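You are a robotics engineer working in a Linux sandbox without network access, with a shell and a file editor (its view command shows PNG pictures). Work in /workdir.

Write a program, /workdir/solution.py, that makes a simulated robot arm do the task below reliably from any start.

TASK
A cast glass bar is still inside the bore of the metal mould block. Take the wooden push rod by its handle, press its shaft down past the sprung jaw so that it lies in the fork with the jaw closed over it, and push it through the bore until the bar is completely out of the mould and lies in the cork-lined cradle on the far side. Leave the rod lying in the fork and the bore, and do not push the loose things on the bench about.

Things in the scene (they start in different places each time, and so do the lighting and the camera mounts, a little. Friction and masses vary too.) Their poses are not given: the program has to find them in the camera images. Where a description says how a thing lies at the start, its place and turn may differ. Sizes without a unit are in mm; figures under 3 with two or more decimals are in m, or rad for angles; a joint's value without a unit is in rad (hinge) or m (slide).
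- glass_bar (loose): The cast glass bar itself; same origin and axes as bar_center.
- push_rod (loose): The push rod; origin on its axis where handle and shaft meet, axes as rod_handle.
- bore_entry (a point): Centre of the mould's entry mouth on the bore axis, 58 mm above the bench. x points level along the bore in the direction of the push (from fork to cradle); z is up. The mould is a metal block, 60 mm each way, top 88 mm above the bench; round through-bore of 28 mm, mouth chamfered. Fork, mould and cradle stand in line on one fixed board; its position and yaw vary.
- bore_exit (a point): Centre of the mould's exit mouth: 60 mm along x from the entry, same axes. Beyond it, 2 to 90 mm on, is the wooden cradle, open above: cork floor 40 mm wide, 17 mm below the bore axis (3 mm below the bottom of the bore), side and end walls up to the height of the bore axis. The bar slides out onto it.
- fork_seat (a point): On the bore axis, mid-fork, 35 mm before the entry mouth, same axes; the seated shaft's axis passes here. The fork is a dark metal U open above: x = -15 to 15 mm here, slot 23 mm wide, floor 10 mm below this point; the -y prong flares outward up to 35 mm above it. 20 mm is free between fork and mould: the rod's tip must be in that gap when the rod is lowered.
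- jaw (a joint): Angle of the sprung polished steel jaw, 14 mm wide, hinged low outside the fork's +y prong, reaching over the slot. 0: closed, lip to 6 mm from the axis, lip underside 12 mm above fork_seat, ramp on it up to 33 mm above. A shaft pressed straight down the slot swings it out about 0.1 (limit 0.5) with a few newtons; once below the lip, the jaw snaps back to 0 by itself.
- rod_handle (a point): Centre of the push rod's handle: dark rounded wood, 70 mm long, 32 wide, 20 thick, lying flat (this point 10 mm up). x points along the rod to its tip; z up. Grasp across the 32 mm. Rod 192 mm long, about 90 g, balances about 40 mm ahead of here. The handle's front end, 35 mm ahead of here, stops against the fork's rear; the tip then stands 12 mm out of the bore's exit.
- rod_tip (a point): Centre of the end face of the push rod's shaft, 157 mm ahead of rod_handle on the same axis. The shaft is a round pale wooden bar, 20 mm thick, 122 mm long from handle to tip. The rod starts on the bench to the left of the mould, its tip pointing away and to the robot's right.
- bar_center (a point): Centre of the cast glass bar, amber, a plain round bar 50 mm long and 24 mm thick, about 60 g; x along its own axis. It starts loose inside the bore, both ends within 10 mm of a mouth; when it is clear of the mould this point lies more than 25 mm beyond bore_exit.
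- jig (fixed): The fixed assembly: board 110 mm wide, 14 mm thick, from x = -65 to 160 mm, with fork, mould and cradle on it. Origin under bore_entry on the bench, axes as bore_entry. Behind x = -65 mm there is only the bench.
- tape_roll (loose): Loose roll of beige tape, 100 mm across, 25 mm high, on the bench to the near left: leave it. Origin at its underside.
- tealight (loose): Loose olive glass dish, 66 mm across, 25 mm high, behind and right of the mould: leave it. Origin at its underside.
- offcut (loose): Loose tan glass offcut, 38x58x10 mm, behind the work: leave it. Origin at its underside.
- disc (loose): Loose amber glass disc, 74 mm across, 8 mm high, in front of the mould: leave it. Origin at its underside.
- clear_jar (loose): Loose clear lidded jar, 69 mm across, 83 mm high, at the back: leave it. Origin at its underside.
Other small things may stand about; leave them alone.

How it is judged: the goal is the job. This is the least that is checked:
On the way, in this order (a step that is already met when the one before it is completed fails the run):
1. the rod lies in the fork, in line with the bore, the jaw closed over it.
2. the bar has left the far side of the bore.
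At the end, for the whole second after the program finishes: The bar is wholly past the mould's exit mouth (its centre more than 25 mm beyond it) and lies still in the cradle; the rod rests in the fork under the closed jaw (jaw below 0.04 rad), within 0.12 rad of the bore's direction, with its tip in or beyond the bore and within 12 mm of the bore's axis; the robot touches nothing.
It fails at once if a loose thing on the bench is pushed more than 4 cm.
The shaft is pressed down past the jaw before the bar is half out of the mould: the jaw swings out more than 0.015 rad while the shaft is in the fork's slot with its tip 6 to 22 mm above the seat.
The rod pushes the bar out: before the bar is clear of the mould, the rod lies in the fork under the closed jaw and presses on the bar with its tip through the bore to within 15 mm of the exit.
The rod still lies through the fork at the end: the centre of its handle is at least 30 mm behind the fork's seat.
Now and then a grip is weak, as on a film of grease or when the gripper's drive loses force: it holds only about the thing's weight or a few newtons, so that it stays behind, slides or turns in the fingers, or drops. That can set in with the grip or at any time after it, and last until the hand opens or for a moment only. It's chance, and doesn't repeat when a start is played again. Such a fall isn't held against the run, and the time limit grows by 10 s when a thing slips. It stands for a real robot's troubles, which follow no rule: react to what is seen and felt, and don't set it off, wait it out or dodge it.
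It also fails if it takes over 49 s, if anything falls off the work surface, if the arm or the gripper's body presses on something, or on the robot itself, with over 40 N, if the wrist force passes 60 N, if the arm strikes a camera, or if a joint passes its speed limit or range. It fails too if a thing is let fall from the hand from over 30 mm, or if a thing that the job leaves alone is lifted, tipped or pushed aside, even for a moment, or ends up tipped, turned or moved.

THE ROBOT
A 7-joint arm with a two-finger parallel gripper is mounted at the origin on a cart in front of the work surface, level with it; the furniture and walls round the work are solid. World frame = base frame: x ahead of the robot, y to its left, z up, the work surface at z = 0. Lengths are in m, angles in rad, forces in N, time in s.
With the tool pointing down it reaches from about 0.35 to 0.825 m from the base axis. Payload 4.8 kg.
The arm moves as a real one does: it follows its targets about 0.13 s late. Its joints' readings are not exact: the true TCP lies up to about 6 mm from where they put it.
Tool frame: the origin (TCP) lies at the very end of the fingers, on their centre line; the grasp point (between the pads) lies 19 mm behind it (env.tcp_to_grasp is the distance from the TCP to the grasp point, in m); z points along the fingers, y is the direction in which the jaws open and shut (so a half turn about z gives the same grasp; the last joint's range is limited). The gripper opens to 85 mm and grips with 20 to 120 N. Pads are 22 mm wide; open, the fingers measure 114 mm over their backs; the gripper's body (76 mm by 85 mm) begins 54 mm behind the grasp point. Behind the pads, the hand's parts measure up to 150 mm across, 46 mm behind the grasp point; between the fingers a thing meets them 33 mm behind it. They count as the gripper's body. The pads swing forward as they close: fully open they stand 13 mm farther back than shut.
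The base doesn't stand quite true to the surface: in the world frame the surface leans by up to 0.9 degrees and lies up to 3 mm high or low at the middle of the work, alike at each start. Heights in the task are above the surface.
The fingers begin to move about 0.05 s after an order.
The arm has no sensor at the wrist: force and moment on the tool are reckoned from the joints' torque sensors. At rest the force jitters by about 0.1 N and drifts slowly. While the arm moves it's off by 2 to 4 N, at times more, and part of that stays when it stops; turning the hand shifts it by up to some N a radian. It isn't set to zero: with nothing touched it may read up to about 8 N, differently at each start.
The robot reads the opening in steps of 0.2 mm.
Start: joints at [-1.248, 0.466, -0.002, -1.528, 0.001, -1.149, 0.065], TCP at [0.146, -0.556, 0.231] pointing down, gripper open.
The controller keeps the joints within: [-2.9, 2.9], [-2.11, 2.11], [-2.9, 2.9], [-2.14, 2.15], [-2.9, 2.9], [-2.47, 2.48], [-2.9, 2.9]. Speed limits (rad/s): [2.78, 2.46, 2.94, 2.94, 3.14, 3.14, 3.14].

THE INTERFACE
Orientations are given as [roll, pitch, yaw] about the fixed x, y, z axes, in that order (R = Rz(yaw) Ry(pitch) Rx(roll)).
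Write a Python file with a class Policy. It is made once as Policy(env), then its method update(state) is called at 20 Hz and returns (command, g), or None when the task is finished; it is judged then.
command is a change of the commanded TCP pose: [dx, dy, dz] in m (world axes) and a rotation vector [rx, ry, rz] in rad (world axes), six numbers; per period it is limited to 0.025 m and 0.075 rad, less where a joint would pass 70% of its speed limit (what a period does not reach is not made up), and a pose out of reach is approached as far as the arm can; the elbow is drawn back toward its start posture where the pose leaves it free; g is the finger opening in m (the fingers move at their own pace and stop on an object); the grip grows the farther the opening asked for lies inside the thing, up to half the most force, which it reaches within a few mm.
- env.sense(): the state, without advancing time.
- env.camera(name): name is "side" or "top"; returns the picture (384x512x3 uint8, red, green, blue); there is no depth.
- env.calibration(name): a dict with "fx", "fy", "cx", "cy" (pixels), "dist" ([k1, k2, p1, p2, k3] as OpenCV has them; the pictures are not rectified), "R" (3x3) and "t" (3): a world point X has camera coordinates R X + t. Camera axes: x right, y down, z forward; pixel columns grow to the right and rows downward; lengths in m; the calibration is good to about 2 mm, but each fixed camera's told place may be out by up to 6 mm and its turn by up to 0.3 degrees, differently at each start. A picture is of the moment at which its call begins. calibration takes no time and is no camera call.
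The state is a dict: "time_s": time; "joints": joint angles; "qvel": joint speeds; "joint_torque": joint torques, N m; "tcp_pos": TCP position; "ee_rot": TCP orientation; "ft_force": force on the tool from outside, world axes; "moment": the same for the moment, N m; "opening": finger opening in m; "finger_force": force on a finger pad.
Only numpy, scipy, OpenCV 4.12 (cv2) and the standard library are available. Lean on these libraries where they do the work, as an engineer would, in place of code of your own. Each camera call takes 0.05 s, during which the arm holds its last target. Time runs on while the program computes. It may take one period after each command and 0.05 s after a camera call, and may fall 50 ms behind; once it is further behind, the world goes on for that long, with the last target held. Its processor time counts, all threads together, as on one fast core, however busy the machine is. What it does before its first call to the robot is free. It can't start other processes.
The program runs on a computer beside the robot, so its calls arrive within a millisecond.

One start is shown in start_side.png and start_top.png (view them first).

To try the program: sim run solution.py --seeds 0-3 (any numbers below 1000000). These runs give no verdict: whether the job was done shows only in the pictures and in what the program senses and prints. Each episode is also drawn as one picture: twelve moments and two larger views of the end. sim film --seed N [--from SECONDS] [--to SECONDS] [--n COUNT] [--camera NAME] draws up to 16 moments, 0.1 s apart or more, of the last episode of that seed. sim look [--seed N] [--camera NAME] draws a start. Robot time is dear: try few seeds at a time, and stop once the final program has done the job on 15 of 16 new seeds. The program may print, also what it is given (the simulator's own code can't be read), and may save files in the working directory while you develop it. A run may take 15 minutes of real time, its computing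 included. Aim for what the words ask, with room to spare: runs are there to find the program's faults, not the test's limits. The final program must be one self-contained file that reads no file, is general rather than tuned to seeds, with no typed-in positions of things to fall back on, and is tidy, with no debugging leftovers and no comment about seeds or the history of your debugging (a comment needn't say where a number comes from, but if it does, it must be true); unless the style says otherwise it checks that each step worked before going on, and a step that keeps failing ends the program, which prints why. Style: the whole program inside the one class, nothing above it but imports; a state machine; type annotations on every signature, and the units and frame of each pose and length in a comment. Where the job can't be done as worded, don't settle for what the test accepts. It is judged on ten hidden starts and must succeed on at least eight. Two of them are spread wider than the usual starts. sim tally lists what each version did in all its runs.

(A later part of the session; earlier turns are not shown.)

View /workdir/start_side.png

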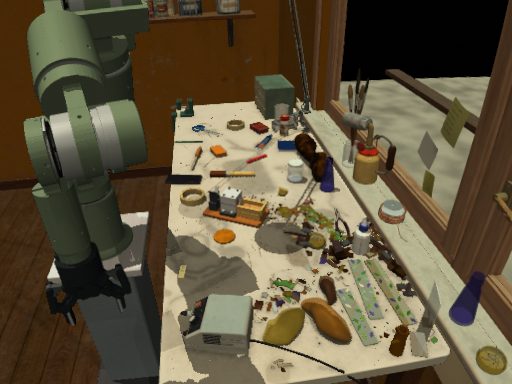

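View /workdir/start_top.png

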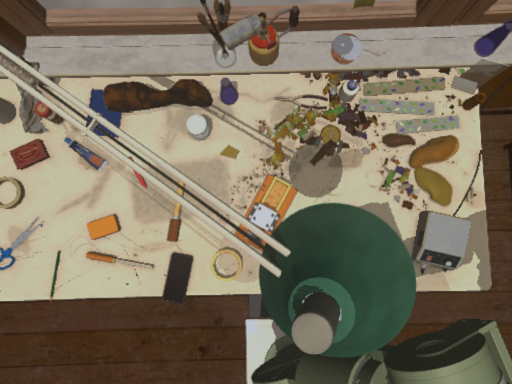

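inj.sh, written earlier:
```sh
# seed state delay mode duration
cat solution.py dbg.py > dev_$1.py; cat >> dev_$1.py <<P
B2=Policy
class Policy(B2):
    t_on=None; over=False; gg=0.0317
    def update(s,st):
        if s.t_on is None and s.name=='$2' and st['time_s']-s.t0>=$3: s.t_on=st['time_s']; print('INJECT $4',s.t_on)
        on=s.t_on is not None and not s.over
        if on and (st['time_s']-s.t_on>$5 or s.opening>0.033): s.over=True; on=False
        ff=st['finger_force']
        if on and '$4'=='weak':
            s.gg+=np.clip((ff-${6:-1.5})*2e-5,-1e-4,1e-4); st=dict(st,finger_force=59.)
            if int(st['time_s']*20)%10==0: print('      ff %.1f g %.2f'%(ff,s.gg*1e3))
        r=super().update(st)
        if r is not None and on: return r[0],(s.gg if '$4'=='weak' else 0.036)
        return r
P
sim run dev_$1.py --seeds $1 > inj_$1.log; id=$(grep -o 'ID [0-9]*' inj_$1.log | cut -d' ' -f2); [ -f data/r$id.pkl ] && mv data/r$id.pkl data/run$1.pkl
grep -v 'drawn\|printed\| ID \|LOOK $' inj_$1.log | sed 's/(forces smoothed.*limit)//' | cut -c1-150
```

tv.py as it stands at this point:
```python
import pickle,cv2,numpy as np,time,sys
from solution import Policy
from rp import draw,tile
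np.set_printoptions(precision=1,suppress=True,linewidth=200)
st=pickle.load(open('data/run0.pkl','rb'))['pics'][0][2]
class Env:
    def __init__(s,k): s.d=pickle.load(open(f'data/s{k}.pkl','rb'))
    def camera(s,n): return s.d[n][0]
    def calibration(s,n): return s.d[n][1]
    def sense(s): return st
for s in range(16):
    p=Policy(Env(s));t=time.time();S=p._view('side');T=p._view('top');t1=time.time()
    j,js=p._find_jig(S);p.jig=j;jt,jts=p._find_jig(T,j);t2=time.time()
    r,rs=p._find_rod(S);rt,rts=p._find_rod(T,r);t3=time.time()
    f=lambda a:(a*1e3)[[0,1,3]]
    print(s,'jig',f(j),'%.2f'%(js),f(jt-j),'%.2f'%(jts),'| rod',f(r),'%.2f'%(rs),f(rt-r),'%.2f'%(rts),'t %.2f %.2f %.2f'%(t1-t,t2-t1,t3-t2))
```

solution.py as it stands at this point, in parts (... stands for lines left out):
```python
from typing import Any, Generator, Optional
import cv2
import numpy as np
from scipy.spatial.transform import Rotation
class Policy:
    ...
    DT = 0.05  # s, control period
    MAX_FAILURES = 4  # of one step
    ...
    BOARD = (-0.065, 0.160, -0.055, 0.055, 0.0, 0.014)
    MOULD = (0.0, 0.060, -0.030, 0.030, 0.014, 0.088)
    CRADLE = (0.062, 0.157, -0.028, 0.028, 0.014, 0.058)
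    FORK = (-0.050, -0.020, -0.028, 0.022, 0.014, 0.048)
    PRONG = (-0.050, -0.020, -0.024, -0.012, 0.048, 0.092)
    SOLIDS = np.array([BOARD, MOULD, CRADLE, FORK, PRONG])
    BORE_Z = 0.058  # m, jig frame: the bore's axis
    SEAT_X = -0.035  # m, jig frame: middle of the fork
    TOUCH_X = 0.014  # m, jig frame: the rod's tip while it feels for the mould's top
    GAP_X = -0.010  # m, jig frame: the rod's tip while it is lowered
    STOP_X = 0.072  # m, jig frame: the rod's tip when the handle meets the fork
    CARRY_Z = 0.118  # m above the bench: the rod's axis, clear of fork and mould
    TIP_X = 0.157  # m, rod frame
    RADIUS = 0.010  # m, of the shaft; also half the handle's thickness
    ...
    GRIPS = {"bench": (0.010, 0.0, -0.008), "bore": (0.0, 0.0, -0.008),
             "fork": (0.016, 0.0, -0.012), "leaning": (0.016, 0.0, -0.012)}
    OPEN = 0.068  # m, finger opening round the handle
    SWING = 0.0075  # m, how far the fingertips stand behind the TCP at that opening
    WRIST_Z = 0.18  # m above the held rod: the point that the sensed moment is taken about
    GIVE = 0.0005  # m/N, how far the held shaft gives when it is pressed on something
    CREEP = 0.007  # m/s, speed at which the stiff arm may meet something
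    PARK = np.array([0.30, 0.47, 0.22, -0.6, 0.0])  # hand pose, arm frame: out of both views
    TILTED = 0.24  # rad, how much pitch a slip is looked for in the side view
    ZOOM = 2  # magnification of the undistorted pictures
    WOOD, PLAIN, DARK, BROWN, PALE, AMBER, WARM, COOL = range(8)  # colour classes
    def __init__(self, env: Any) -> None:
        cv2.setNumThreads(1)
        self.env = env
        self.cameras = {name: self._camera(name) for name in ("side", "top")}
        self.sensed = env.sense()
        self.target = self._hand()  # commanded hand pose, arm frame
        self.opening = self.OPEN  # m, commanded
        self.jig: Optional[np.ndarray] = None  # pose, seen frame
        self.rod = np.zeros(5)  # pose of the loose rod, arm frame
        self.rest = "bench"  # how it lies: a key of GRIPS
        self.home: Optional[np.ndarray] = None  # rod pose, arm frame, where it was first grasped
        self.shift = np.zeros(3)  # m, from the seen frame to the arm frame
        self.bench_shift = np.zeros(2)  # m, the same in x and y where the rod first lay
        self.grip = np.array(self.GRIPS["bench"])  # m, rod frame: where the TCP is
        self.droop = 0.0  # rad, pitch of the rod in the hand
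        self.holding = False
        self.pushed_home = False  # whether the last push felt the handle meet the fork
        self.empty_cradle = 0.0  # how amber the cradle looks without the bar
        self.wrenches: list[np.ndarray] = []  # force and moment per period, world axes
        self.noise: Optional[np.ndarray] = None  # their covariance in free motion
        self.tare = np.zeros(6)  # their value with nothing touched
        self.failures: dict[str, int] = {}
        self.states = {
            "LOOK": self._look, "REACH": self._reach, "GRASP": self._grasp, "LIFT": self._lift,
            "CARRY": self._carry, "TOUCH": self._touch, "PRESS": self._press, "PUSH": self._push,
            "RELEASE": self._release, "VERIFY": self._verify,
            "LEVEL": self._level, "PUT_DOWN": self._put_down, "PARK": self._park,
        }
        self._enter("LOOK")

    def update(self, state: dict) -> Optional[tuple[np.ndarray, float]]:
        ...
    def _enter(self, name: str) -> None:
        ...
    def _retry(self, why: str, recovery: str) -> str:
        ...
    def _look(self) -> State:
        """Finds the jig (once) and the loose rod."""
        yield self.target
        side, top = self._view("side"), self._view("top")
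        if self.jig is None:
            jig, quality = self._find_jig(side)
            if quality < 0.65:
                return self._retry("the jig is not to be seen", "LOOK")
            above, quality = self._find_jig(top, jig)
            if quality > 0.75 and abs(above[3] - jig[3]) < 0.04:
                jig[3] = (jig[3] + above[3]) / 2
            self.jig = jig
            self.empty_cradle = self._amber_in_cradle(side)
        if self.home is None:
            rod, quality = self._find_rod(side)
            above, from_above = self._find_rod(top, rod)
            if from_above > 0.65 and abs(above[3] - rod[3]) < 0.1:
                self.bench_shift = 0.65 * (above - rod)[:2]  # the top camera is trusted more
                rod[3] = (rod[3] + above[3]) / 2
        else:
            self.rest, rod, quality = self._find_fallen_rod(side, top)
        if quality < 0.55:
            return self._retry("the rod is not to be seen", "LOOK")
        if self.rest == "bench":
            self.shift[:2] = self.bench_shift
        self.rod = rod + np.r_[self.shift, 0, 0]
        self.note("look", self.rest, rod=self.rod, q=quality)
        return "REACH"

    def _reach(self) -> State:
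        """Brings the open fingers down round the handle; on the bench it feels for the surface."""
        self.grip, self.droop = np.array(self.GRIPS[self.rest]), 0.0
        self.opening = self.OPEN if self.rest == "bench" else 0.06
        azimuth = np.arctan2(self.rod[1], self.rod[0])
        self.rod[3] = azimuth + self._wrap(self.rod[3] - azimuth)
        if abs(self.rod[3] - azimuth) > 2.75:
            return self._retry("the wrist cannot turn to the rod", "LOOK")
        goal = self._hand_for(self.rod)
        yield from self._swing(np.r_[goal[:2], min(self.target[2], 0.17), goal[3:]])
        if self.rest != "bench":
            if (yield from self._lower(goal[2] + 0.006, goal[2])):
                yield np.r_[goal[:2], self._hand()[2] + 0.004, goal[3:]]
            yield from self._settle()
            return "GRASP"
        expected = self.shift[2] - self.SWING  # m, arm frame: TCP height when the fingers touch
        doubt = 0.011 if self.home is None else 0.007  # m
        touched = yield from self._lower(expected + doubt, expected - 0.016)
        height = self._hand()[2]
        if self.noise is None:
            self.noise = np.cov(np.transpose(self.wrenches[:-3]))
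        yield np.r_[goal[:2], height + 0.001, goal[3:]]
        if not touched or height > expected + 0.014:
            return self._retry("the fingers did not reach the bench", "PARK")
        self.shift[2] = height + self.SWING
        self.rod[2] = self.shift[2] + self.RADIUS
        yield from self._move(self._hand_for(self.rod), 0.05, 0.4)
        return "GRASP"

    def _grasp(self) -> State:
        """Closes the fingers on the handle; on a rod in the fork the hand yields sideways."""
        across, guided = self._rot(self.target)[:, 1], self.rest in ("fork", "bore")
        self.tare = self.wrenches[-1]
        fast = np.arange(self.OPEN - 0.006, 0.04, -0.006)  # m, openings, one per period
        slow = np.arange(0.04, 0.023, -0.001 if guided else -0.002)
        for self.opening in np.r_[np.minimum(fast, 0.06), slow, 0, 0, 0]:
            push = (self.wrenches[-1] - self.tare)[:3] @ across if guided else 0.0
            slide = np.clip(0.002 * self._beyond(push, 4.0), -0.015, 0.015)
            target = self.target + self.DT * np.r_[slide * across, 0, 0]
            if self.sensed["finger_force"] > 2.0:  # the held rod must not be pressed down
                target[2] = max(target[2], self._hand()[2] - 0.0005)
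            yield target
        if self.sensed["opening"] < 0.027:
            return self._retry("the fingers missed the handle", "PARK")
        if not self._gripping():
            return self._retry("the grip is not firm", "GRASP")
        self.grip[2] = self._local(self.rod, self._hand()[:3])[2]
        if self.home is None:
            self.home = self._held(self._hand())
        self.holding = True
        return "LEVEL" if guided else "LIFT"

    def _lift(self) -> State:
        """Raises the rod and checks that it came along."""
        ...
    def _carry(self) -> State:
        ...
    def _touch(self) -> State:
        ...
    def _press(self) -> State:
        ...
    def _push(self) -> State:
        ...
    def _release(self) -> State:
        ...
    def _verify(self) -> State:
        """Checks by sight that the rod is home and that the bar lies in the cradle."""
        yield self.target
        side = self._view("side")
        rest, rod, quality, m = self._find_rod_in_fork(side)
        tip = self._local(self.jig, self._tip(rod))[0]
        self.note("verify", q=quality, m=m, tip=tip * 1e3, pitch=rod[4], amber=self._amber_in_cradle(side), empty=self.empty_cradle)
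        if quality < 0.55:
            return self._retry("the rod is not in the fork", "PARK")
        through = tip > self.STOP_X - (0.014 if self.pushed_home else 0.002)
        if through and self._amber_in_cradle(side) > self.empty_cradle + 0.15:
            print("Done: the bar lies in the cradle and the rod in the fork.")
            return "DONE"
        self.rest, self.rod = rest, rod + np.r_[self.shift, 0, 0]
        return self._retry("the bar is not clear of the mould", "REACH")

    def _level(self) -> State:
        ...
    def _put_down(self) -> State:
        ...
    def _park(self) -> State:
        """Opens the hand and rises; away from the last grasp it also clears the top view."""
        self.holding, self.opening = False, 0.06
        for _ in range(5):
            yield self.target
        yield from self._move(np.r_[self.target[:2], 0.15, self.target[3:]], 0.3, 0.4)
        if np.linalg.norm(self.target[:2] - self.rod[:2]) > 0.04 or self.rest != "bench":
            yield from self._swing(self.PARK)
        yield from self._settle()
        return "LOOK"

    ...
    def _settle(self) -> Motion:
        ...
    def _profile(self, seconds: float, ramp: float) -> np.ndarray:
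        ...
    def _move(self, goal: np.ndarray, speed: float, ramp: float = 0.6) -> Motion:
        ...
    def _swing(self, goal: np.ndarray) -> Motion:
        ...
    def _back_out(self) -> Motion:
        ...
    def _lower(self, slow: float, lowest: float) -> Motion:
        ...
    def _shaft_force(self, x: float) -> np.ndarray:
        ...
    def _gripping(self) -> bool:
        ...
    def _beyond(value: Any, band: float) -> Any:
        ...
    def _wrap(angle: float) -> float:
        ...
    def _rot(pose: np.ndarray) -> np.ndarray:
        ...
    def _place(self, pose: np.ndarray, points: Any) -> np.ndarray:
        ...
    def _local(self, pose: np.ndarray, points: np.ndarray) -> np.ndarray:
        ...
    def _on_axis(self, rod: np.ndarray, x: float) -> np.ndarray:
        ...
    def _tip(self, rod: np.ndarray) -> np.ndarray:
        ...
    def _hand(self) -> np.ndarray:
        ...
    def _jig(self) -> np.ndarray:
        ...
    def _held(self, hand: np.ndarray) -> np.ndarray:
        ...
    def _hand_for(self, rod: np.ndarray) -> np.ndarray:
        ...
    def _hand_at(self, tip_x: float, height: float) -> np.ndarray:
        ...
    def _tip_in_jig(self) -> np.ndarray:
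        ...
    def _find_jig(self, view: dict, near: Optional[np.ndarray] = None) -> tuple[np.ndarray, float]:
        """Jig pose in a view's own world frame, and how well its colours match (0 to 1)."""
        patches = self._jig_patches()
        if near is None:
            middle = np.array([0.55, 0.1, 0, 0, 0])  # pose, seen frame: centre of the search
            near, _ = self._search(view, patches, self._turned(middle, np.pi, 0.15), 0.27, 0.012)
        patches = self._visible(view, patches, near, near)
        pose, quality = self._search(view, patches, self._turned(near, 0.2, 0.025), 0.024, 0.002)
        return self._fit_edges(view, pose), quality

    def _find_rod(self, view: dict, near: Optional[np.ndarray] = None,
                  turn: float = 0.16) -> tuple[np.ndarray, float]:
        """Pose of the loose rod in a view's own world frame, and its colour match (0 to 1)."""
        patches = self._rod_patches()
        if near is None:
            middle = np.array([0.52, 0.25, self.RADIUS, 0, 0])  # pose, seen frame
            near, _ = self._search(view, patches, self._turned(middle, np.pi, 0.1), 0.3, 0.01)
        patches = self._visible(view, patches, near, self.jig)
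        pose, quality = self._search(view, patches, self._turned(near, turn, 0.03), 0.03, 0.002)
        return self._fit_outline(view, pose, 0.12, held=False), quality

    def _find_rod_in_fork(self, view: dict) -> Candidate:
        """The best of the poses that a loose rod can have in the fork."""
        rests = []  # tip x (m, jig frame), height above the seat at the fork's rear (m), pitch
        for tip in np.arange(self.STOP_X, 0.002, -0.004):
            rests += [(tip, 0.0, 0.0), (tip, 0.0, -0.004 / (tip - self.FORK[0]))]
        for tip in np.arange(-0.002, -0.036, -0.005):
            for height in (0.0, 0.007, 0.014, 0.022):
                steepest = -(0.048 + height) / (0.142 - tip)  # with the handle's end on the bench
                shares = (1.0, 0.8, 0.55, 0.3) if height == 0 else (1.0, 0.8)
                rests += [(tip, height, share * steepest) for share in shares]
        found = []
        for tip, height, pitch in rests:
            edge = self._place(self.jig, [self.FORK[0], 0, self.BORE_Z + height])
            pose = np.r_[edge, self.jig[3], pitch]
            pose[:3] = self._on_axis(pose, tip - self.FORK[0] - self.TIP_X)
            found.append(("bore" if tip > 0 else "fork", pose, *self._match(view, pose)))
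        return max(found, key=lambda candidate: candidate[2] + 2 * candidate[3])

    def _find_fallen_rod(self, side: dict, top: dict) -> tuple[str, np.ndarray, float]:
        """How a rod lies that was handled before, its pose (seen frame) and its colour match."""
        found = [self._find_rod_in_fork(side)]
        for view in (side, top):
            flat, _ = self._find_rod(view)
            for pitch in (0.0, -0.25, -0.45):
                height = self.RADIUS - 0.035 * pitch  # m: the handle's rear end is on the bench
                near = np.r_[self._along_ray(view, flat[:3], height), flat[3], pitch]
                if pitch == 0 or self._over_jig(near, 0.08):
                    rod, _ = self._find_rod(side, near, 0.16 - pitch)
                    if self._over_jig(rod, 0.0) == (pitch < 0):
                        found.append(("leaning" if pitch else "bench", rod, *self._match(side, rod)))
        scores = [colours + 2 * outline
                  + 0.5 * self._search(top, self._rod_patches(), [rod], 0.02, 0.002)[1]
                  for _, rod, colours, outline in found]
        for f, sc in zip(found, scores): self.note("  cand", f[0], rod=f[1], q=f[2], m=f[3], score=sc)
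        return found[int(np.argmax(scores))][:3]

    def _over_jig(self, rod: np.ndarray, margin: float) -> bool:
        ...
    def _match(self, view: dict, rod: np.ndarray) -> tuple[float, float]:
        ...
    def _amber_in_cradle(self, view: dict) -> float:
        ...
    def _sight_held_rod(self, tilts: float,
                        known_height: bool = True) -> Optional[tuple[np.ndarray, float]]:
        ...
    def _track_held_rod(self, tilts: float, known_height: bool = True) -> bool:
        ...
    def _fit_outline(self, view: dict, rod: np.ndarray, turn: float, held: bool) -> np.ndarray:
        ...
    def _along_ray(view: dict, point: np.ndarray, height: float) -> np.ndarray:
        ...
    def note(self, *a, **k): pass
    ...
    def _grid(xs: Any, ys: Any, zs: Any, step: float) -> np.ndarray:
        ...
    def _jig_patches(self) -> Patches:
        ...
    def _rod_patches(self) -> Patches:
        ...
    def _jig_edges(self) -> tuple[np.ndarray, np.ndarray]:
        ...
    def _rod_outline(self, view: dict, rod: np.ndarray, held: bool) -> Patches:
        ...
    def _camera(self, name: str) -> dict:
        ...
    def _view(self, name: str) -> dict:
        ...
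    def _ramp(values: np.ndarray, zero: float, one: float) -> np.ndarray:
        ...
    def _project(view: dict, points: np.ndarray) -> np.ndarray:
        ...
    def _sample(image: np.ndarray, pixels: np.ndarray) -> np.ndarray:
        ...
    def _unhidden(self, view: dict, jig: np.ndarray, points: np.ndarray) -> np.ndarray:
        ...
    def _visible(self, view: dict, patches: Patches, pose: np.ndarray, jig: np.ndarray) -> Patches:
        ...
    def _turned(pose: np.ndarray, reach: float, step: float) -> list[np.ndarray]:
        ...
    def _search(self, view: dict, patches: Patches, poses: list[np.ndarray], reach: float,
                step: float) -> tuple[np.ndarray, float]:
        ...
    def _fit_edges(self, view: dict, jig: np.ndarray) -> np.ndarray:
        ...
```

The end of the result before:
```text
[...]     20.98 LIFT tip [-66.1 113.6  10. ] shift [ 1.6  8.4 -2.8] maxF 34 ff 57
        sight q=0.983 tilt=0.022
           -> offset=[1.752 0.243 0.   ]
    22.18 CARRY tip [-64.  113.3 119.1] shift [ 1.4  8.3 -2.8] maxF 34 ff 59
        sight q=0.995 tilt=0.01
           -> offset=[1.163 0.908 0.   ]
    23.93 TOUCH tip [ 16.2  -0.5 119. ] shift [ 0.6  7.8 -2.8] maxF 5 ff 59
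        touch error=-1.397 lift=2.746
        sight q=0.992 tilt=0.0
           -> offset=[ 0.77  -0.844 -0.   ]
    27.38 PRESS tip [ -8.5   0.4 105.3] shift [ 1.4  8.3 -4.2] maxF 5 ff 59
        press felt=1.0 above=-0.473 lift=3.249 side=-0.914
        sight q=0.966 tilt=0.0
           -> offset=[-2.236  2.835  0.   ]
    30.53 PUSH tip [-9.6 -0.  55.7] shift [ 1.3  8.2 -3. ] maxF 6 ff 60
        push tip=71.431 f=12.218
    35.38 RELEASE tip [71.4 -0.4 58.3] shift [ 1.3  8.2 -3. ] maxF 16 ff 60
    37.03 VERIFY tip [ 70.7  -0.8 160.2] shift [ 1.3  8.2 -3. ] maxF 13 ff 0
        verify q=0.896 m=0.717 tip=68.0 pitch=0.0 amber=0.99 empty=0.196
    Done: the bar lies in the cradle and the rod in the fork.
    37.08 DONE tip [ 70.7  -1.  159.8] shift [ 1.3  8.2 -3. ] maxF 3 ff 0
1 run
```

```bash
cd /workdir; python3 - <<'E'
s=open('solution.py').read()
def rep(a,b,new):
    global s
    i=s.index(a);j=s.index(b,i);s=s[:i]+new+s[j:]
def sub(a,b):
    global s
    assert a in s,a
    s=s.replace(a,b)
sub('''        yield from self._move(self._hand_for(self.rod), 0.05, 0.4)
''','''        yield from self._move(self._hand_for(self.rod), 0.05, 0.4)
        for _ in range(20):  # the fingertips swing down as they close: they need the room first
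            if self._hand()[2] > self.target[2] - 0.001:
                break
            yield self.target
''')
rep("        if self.home is None:\n            rod, quality","        if quality < 0.55",'''        self.rest, rod, quality = self._find_loose_rod(side, top)
''')
sub('''        if self.rest == "bench":
            self.shift[:2] = self.bench_shift
''','''        if self.home is None:
            above, quality = self._fit_rod(top, rod, 0.16)
            if quality > 0.65 and abs(above[3] - rod[3]) < 0.1:
                self.bench_shift = 0.65 * (above - rod)[:2]  # the top camera is trusted more
                rod[3] = (rod[3] + above[3]) / 2
        if self.rest == "bench":
            self.shift[:2] = self.bench_shift
''')
rep("    def _find_rod(","    def _find_rod_in_fork",'''    def _fit_rod(self, view: dict, near: np.ndarray, turn: float) -> tuple[np.ndarray, float]:
        """Rod pose within `turn` rad of a guess, in a view's own world frame, and its colour match."""
        patches = self._visible(view, self._rod_patches(), near, self.jig)
        pose, quality = self._search(view, patches, self._turned(near, turn, 0.03), 0.03, 0.002)
        return self._fit_outline(view, pose, 0.12, held=False), quality

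''')
rep("    def _find_fallen_rod","        scores = [colours",'''    def _find_loose_rod(self, side: dict, top: dict) -> tuple[str, np.ndarray, float]:
        """How the rod lies, its pose (seen frame) and its colour match."""
        handled = self.home is not None
        found = [self._find_rod_in_fork(side)] if handled else []
        centre, reach = (self.let_go, 0.14) if handled else (self.ROD_AREA[:2], self.ROD_AREA[2])
        turns = self._turned(np.r_[centre, self.RADIUS, 0, 0], np.pi, 0.1)
        for view in (side, top):
            flat, _ = self._search(view, self._rod_patches(), turns, reach, 0.01)
            for pitch in (0.0, -0.25, -0.45) if handled else (0.0,):
                height = self.RADIUS - 0.035 * pitch  # m: the handle's rear end is on the bench
                near = np.r_[self._along_ray(view, flat[:3], height), flat[3], pitch]
                if pitch == 0 or self._over_jig(near, 0.08):
                    rod, _ = self._fit_rod(side, near, 0.16 - pitch)
                    if self._over_jig(rod, 0.0) == (pitch < 0):
                        found.append(("leaning" if pitch else "bench", rod, *self._match(side, rod)))
        if not found:
            return "bench", flat, 0.0
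''')
sub("    TILTED =","    # Squares (x, y, half side; m, world frame) that are searched at the start.\n    JIG_AREA = (0.55, 0.08, 0.27)\n    ROD_AREA = (0.54, 0.36, 0.25)\n    TILTED =")
rep("            middle = np.array([0.55","        patches = self._visible(view, patches, near, near)",'''            turns = self._turned(np.r_[self.JIG_AREA[:2], 0, 0, 0], np.pi, 0.15)
            near, _ = self._search(view, patches, turns, self.JIG_AREA[2], 0.012)
''')
sub("        self.shift = np.zeros(3)","        self.let_go = np.zeros(2)  # m, arm frame: where the handle was when the hand last opened\n        self.shift = np.zeros(3)")
sub("        self.holding, self.opening = False, 0.06\n","        self.holding, self.opening = False, 0.06\n        self.let_go = self._held(self._hand())[:2]\n")
sub("np.linalg.norm(self.target[:2] - self.rod[:2])","np.linalg.norm(self.let_go - self.rod[:2])")
sub('''        scores = [colours + 2 * outline
''','''        scores = [colours + 2 * outline - (rod[0] < self.BENCH_EDGE)
''')
sub("    TILTED =","    BENCH_EDGE = 0.27  # m, world x: anything brown that seems nearer than this is the floor\n    TILTED =")
open('solution.py','w').write(s)
s=open('tv.py').read()
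s=s.replace("r,rs=p._find_rod(S);rt,rts=p._find_rod(T,r)","p.note=lambda *a,**k:print('      ',k['rod']*1e3,'%.2f %.2f %.2f'%(k['q'],k['m'],k['score']),end='');_,r,rs=p._find_loose_rod(S,T);rt,rts=p._fit_rod(T,r,.16);print()").replace("    print(s,'jig'","    if 0:print(s,'jig'")
open('tv.py','w').write(s)
E
OMP_NUM_THREADS=1 python3 tv.py; bash inj.sh 15 PRESS 0.1 weak 99 3 > o1 & bash inj.sh 5 PUSH 1.8 drop 0.3 > o2 & bash inj.sh 4 CARRY 0.7 drop 0.3 > o3 & wait; cat o1 o2 o3 | grep -v "sight q\|offset"
```

```text
       [  463.8   446.7    10.  -1271.6     0. ] 0.92 0.73 2.86       [  463.7   446.3    10.  -1271.6     0. ] 0.92 0.73 2.86
       [ 554.3  267.9   10.  -704.6    0. ] 0.95 0.75 2.88       [ 554.3  267.9   10.  -704.6    0. ] 0.95 0.75 2.88
       [  489.1   465.7    10.  -1164.6     0. ] 0.92 0.71 2.76       [  489.1   465.7    10.  -1164.6     0. ] 0.92 0.71 2.76
       [ 481.4  401.4   10.  -411.6    0. ] 0.91 0.72 2.74       [ 481.7  401.5   10.  -415.6    0. ] 0.91 0.72 2.74
       [ 456.4  323.9   10.  -450.6    0. ] 0.91 0.73 2.76       [ 456.6  323.7   10.  -454.6    0. ] 0.90 0.73 2.76
       [ 412.2  499.7   10.  -891.6    0. ] 0.92 0.73 2.86       [ 412.2  499.7   10.  -889.6    0. ] 0.92 0.73 2.86
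       [ 466.   472.2   10.  -727.6    0. ] 0.92 0.72 2.79       [ 465.6  472.1   10.  -728.6    0. ] 0.92 0.72 2.79
       [ 504.8  471.6   10.  -780.6    0. ] 0.90 0.70 2.73       [ 504.8  471.6   10.  -780.6    0. ] 0.90 0.70 2.73
       [ 430.5  374.8   10.  -780.6    0. ] 0.89 0.73 2.78       [ 430.5  374.8   10.  -780.6    0. ] 0.89 0.73 2.78
       [ 416.6  422.1   10.  -867.6    0. ] 0.93 0.72 2.85       [ 416.6  422.1   10.  -867.6    0. ] 0.93 0.72 2.85
       [  573.7   399.9    10.  -1317.6     0. ] 0.83 0.68 2.55       [  573.7   399.9    10.  -1317.6     0. ] 0.83 0.68 2.55
       [  502.8   299.1    10.  -1201.6     0. ] 0.93 0.69 2.67       [  502.8   299.1    10.  -1201.6     0. ] 0.93 0.69 2.67
       [ 509.   326.2   10.  -437.6    0. ] 0.93 0.73 2.77       [ 509.   326.2   10.  -437.6    0. ] 0.93 0.73 2.77
       [ 482.3  357.7   10.  -579.6    0. ] 0.84 0.70 2.63       [ 482.3  357.7   10.  -579.6    0. ] 0.84 0.70 2.63
       [  474.3   296.1    10.  -1007.6     0. ] 0.93 0.75 2.84       [  474.3   296.1    10.  -1007.6     0. ] 0.93 0.75 2.84
       [ 468.5  367.8   10.  -237.6    0. ] 0.92 0.73 2.79       [ 468.5  367.8   10.  -237.6    0. ] 0.92 0.73 2.79
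seed 15: stopped at 49.00 s: out of time (49.0 s, 1.27 s of it while the program computed)
  peaks : {'wrist_N': 24.98, 'joint_speed': 0.36}
          cand bench rod=[ 0.468  0.368  0.01  -0.238  0.   ] q=0.921 m=0.728 score=2.79
          cand bench rod=[ 0.468  0.368  0.01  -0.238  0.   ] q=0.921 m=0.728 score=2.79
        look bench rod=[ 0.468  0.372  0.01  -0.232  0.   ] q=0.829
    0.05 REACH tip [ 618.9 -665.   238.4] shift [-0.3  3.8  0. ] maxF 1 ff 0
    8.41 GRASP tip [-83.3 210.2  10. ] shift [-0.3  3.8 -2.4] maxF 26 ff 0
    9.21 LIFT tip [-83.2 210.   10.2] shift [-0.3  3.8 -2.4] maxF 7 ff 59
    10.41 CARRY tip [-86.9 211.9 119.7] shift [-1.3 -0.3 -2.4] maxF 4 ff 59
    12.41 TOUCH tip [ 14.4  -1.5 118.6] shift [ 0.6  0.7 -2.4] maxF 4 ff 59
        touch error=-2.988 lift=2.516
    15.96 PRESS tip [-11.    0.2 104.4] shift [ 0.6  0.7 -5.4] maxF 7 ff 59
    INJECT weak 16.1083
          ff 4.7 g 32.00
          ff 5.1 g 32.00
          ff 3.0 g 32.00
          ff 3.0 g 32.00
          ff 3.1 g 32.00
          ff 3.1 g 32.00
        press felt=0.0 above=-5.048 lift=-1.205 side=-1.049
          ff 3.1 g 32.00
    PRESS: the shaft does not lie in the fork; going on with PUT_DOWN.
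    19.66 PUT_DOWN tip [-9.5 -1.7 55.8] shift [ 0.6  0.7 -5.4] maxF 5 ff 2
          ff 2.0 g 31.89
          ff 3.0 g 31.86
          ff 3.0 g 31.86
          ff 3.0 g 31.87
          ff 3.0 g 31.87
          ff 3.0 g 31.87
          ff 3.0 g 31.87
          ff 3.0 g 31.87
          ff 3.0 g 31.87
    24.46 PARK tip [-85.2 209.2  19.2] shift [ 0.6  0.7 -5.4] maxF 4 ff 59
    25.76 LOOK tip [-86.1 211.  165.7] shift [ 0.6  0.7 -5.4] maxF 4 ff 0
          cand bore rod=[ 0.432  0.24   0.058 -1.077  0.   ] q=0.458 m=0.492 score=1.621
          cand bench rod=[ 0.47   0.373  0.01  -0.269  0.   ] q=0.923 m=0.709 score=2.679
          cand bench rod=[ 0.47   0.373  0.01  -0.269  0.   ] q=0.923 m=0.709 score=2.679
        look bench rod=[ 0.469  0.376  0.005 -0.269  0.   ] q=0.923
    25.81 REACH tip [-82.8 209.7 164.4] shift [-0.3  3.8 -5.4] maxF 3 ff 0
    29.95 GRASP tip [-82.1 208.2   9.8] shift [-0.3  3.8 -2.4] maxF 31 ff 0
    30.75 LIFT tip [-82.6 209.   10.2] shift [-0.3  3.8 -2.4] maxF 3 ff 61
    31.95 CARRY tip [-86.6 212.4 120.2] shift [-1.7 -1.1 -2.4] maxF 4 ff 61
    33.95 TOUCH tip [ 14.5  -1.3 118.6] shift [-0.1 -0.2 -2.4] maxF 3 ff 61
        touch error=20.575 lift=2.196
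    TOUCH: the rod slipped above the fork; going on with PUT_DOWN.
    35.65 PUT_DOWN tip [ -9.4  -1.7 104. ] shift [-0.1 -0.2  0.6] maxF 4 ff 61
    40.25 PARK tip [-85.7 210.3  13.2] shift [-0.1 -0.2  0.6] maxF 5 ff 61
    41.55 LOOK tip [-86.6 212.1 159.9] shift [-0.1 -0.2  0.6] maxF 4 ff 0
          cand bore rod=[ 0.409  0.283  0.052 -1.077 -0.061] q=0.462 m=0.484 score=1.62
          cand bench rod=[ 0.47   0.373  0.01  -0.292  0.   ] q=0.926 m=0.71 score=2.684
          cand bench rod=[ 0.47   0.373  0.01  -0.292  0.   ] q=0.926 m=0.71 score=2.684
        look bench rod=[ 0.47   0.377  0.011 -0.292  0.   ] q=0.926
    41.60 REACH tip [-82.8 209.7 158.5] shift [-0.3  3.8  0.6] maxF 4 ff 0
    46.48 GRASP tip [-80.1 206.8   9.8] shift [-0.3  3.8 -2.5] maxF 30 ff 0
    47.27 LIFT tip [-80.3 207.6  10.2] shift [-0.3  3.8 -2.5] maxF 3 ff 61
    48.48 CARRY tip [-83.6 211.8 120.3] shift [-1.8 -1.1 -2.5] maxF 4 ff 61
1 run
seed 5: ran (35.98 s, 1.12 s of it while the program computed)
  peaks : {'wrist_N': 23.82, 'joint_speed': 0.24}
          cand bench rod=[ 0.412  0.5    0.01  -0.892  0.   ] q=0.915 m=0.73 score=2.859
          cand bench rod=[ 0.412  0.5    0.01  -0.89   0.   ] q=0.916 m=0.73 score=2.859
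        look bench rod=[ 0.415  0.491  0.01  -0.885  0.   ] q=0.966
    0.05 REACH tip [ 429.9 -806.6  238.4] shift [ 2.9 -8.8  0. ] maxF 2 ff 0
    8.57 GRASP tip [-236.    90.6    9.5] shift [ 2.9 -8.8 -1.2] maxF 24 ff 0
    GRASP: the grip is not firm; going on with GRASP.
    9.37 GRASP tip [-235.8   90.3   13. ] shift [ 2.9 -8.8 -1.2] maxF 10 ff 10
    10.17 LIFT tip [-235.9   90.4   10.2] shift [ 2.9 -8.8 -1.2] maxF 18 ff 59
    11.37 CARRY tip [-236.3   95.8  120.4] shift [ -1.3 -12.3  -1.2] maxF 7 ff 59
    13.67 TOUCH tip [ 17.6  -0.6 119.7] shift [ -0.6 -11.7  -1.2] maxF 6 ff 59
        touch error=-3.12 lift=2.35
    17.32 PRESS tip [ -7.4  -3.2 105.2] shift [ 2.3 -9.6 -4.2] maxF 6 ff 59
        press felt=1.0 above=-0.788 lift=3.46 side=2.259
    20.47 PUSH tip [-9.6  0.  55.4] shift [ 2.4 -9.5 -3.3] maxF 6 ff 60
    INJECT drop 22.2667
        push tip=55.059 f=9.344
    23.57 RELEASE tip [57.2  3.9 60.4] shift [ 2.4 -9.5 -3.3] maxF 18 ff 61
    25.27 VERIFY tip [ 53.7   4.2 161.8] shift [ 2.4 -9.5 -3.3] maxF 14 ff 0
        verify q=0.934 m=0.652 tip=52.0 pitch=0.0 amber=0.812 empty=0.119
    VERIFY: the bar is not clear of the mould; going on with REACH.
    25.32 REACH tip [ 53.7   4.1 161.8] shift [ 2.4 -9.5 -3.3] maxF 4 ff 0
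    28.57 GRASP tip [52.3 -0.3 58.4] shift [ 2.4 -9.5 -3.3] maxF 5 ff 0
    29.77 LEVEL tip [52.1 -0.2 58.1] shift [ 2.4 -9.5 -3.3] maxF 9 ff 58
    30.07 PUSH tip [52.1  0.1 58.1] shift [ 2.2 -9.7 -3.3] maxF 10 ff 58
        push tip=72.853 f=9.156
    32.52 RELEASE tip [72.9 -0.7 58.8] shift [ 2.2 -9.7 -3.3] maxF 22 ff 59
    34.23 VERIFY tip [ 72.2  -1.1 160.8] shift [ 2.2 -9.7 -3.3] maxF 13 ff 0
        verify q=0.932 m=0.644 tip=68.0 pitch=0.0 amber=0.967 empty=0.119
    Done: the bar lies in the cradle and the rod in the fork.
    34.27 DONE tip [ 72.2  -1.2 160.8] shift [ 2.2 -9.7 -3.3] maxF 2 ff 0
1 run
seed 4: ran (42.03 s, 2.38 s of it while the program computed)
  peaks : {'wrist_N': 35.47, 'joint_speed': 0.54}
          cand bench rod=[ 0.456  0.324  0.01  -0.454  0.   ] q=0.905 m=0.733 score=2.756
          cand bench rod=[ 0.457  0.324  0.01  -0.455  0.   ] q=0.904 m=0.733 score=2.756
        look bench rod=[ 0.456  0.325  0.01  -0.451  0.   ] q=0.773
    0.05 REACH tip [ 216.5 -861.   238.4] shift [-0.1  1.4  0. ] maxF 5 ff 0
    8.22 GRASP tip [-79.  136.9  10.2] shift [-0.1  1.4 -2.7] maxF 33 ff 0
    9.03 LIFT tip [-79.1 136.5  10.2] shift [-0.1  1.4 -2.7] maxF 7 ff 59
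    10.22 CARRY tip [-80.3 136.9 119.5] shift [-0.4  0.7 -2.7] maxF 5 ff 59
    INJECT drop 10.925
    CARRY: the grip went weak; going on with PUT_DOWN.
    11.03 PUT_DOWN tip [-17.1  47.9 120.7] shift [-0.4  0.7 -2.7] maxF 5 ff 0
    PUT_DOWN: the rod left the hand; going on with PARK.
    11.53 PARK tip [  0.8  19.2 126.6] shift [-0.4  0.7 -2.7] maxF 4 ff 0
    13.88 LOOK tip [-298.4  123.6  230.4] shift [-0.4  0.7 -2.7] maxF 5 ff 0
          cand bore rod=[ 0.487  0.17   0.056 -0.698 -0.041] q=0.308 m=0.53 score=1.585
          cand bench rod=[0.443 0.155 0.01  3.026 0.   ] q=0.786 m=0.608 score=2.226
          cand bench rod=[0.458 0.163 0.01  0.272 0.   ] q=0.894 m=0.693 score=2.627
          cand leaning rod=[ 0.459  0.15   0.019 -0.025 -0.25 ] q=0.756 m=0.708 score=2.478
          cand leaning rod=[ 0.463  0.14   0.026 -0.3   -0.45 ] q=0.68 m=0.614 score=2.138
        look bench rod=[0.458 0.164 0.007 0.272 0.   ] q=0.894
    13.93 REACH tip [-298.2  123.1  230.7] shift [-0.1  1.4 -2.7] maxF 2 ff 0
    19.48 GRASP tip [-37.  105.8  10.3] shift [-0.1  1.4 -3.3] maxF 29 ff 0
    GRASP: the fingers missed the handle; going on with PARK.
    20.28 PARK tip [-37.1 106.2  12.1] shift [-0.1  1.4 -3.3] maxF 24 ff 63
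    21.63 LOOK tip [-38.  106.2 163.4] shift [-0.1  1.4 -3.3] maxF 13 ff 0
          cand fork rod=[ 0.446  0.204  0.038 -0.698 -0.177] q=0.388 m=0.51 score=1.62
          cand bench rod=[0.455 0.178 0.01  3.228 0.   ] q=0.811 m=0.596 score=2.237
          cand bench rod=[0.457 0.174 0.01  0.37  0.   ] q=0.832 m=0.64 score=2.403
          cand leaning rod=[ 0.462  0.153  0.026 -0.33  -0.45 ] q=0.732 m=0.628 score=2.194
        look bench rod=[0.457 0.175 0.007 0.37  0.   ] q=0.832
    21.68 REACH tip [-38.  105.7 162.3] shift [-0.1  1.4 -3.3] maxF 2 ff 0
    26.32 GRASP tip [-59.5 119.2   8.9] shift [-0.1  1.4 -3.2] maxF 35 ff 0
    GRASP: the fingers missed the handle; going on with PARK.
    27.12 PARK tip [-58.4 122.   12.1] shift [-0.1  1.4 -3.2] maxF 7 ff 61
    28.47 LOOK tip [-59.  122.5 164.3] shift [-0.1  1.4 -3.2] maxF 5 ff 0
          cand fork rod=[ 0.453  0.198  0.022 -0.698 -0.333] q=0.471 m=0.508 score=1.712
          cand bench rod=[0.454 0.185 0.01  3.266 0.   ] q=0.843 m=0.604 score=2.292
          cand bench rod=[0.455 0.184 0.01  0.29  0.   ] q=0.859 m=0.659 score=2.486
          cand leaning rod=[ 0.462  0.161  0.026 -0.39  -0.45 ] q=0.755 m=0.621 score=2.213
        look bench rod=[0.455 0.185 0.007 0.29  0.   ] q=0.859
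    28.52 REACH tip [-59.  121.9 163. ] shift [-0.1  1.4 -3.2] maxF 2 ff 0
    33.12 GRASP tip [-57.2 120.9   9.2] shift [-0.1  1.4 -3.2] maxF 34 ff 0
    GRASP: the fingers missed the handle; going on with PARK.
    33.92 PARK tip [-56.6 120.1  11. ] shift [-0.1  1.4 -3.2] maxF 3 ff 62
    35.27 LOOK tip [-56.3 121.  164.1] shift [-0.1  1.4 -3.2] maxF 4 ff 0
          cand fork rod=[ 0.453  0.198  0.022 -0.698 -0.333] q=0.596 m=0.515 score=1.862
          cand bench rod=[ 0.452  0.194  0.01  -2.946  0.   ] q=0.854 m=0.608 score=2.313
          cand bench rod=[0.453 0.196 0.01  0.2   0.   ] q=0.847 m=0.654 score=2.468
          cand leaning rod=[ 0.462  0.173  0.026 -0.487 -0.45 ] q=0.749 m=0.612 score=2.178
        look bench rod=[0.453 0.197 0.007 0.2   0.   ] q=0.847
    35.33 REACH tip [-56.4 120.5 162.8] shift [-0.1  1.4 -3.2] maxF 2 ff 0
    39.92 GRASP tip [-54.8 120.8   9.3] shift [-0.1  1.4 -3.2] maxF 36 ff 0
    Giving up: GRASP failed 4 times, last because the fingers missed the handle.
    40.73 FAILED tip [-54.3 120.1  11. ] shift [-0.1  1.4 -3.2] maxF 6 ff 62
1 run
```

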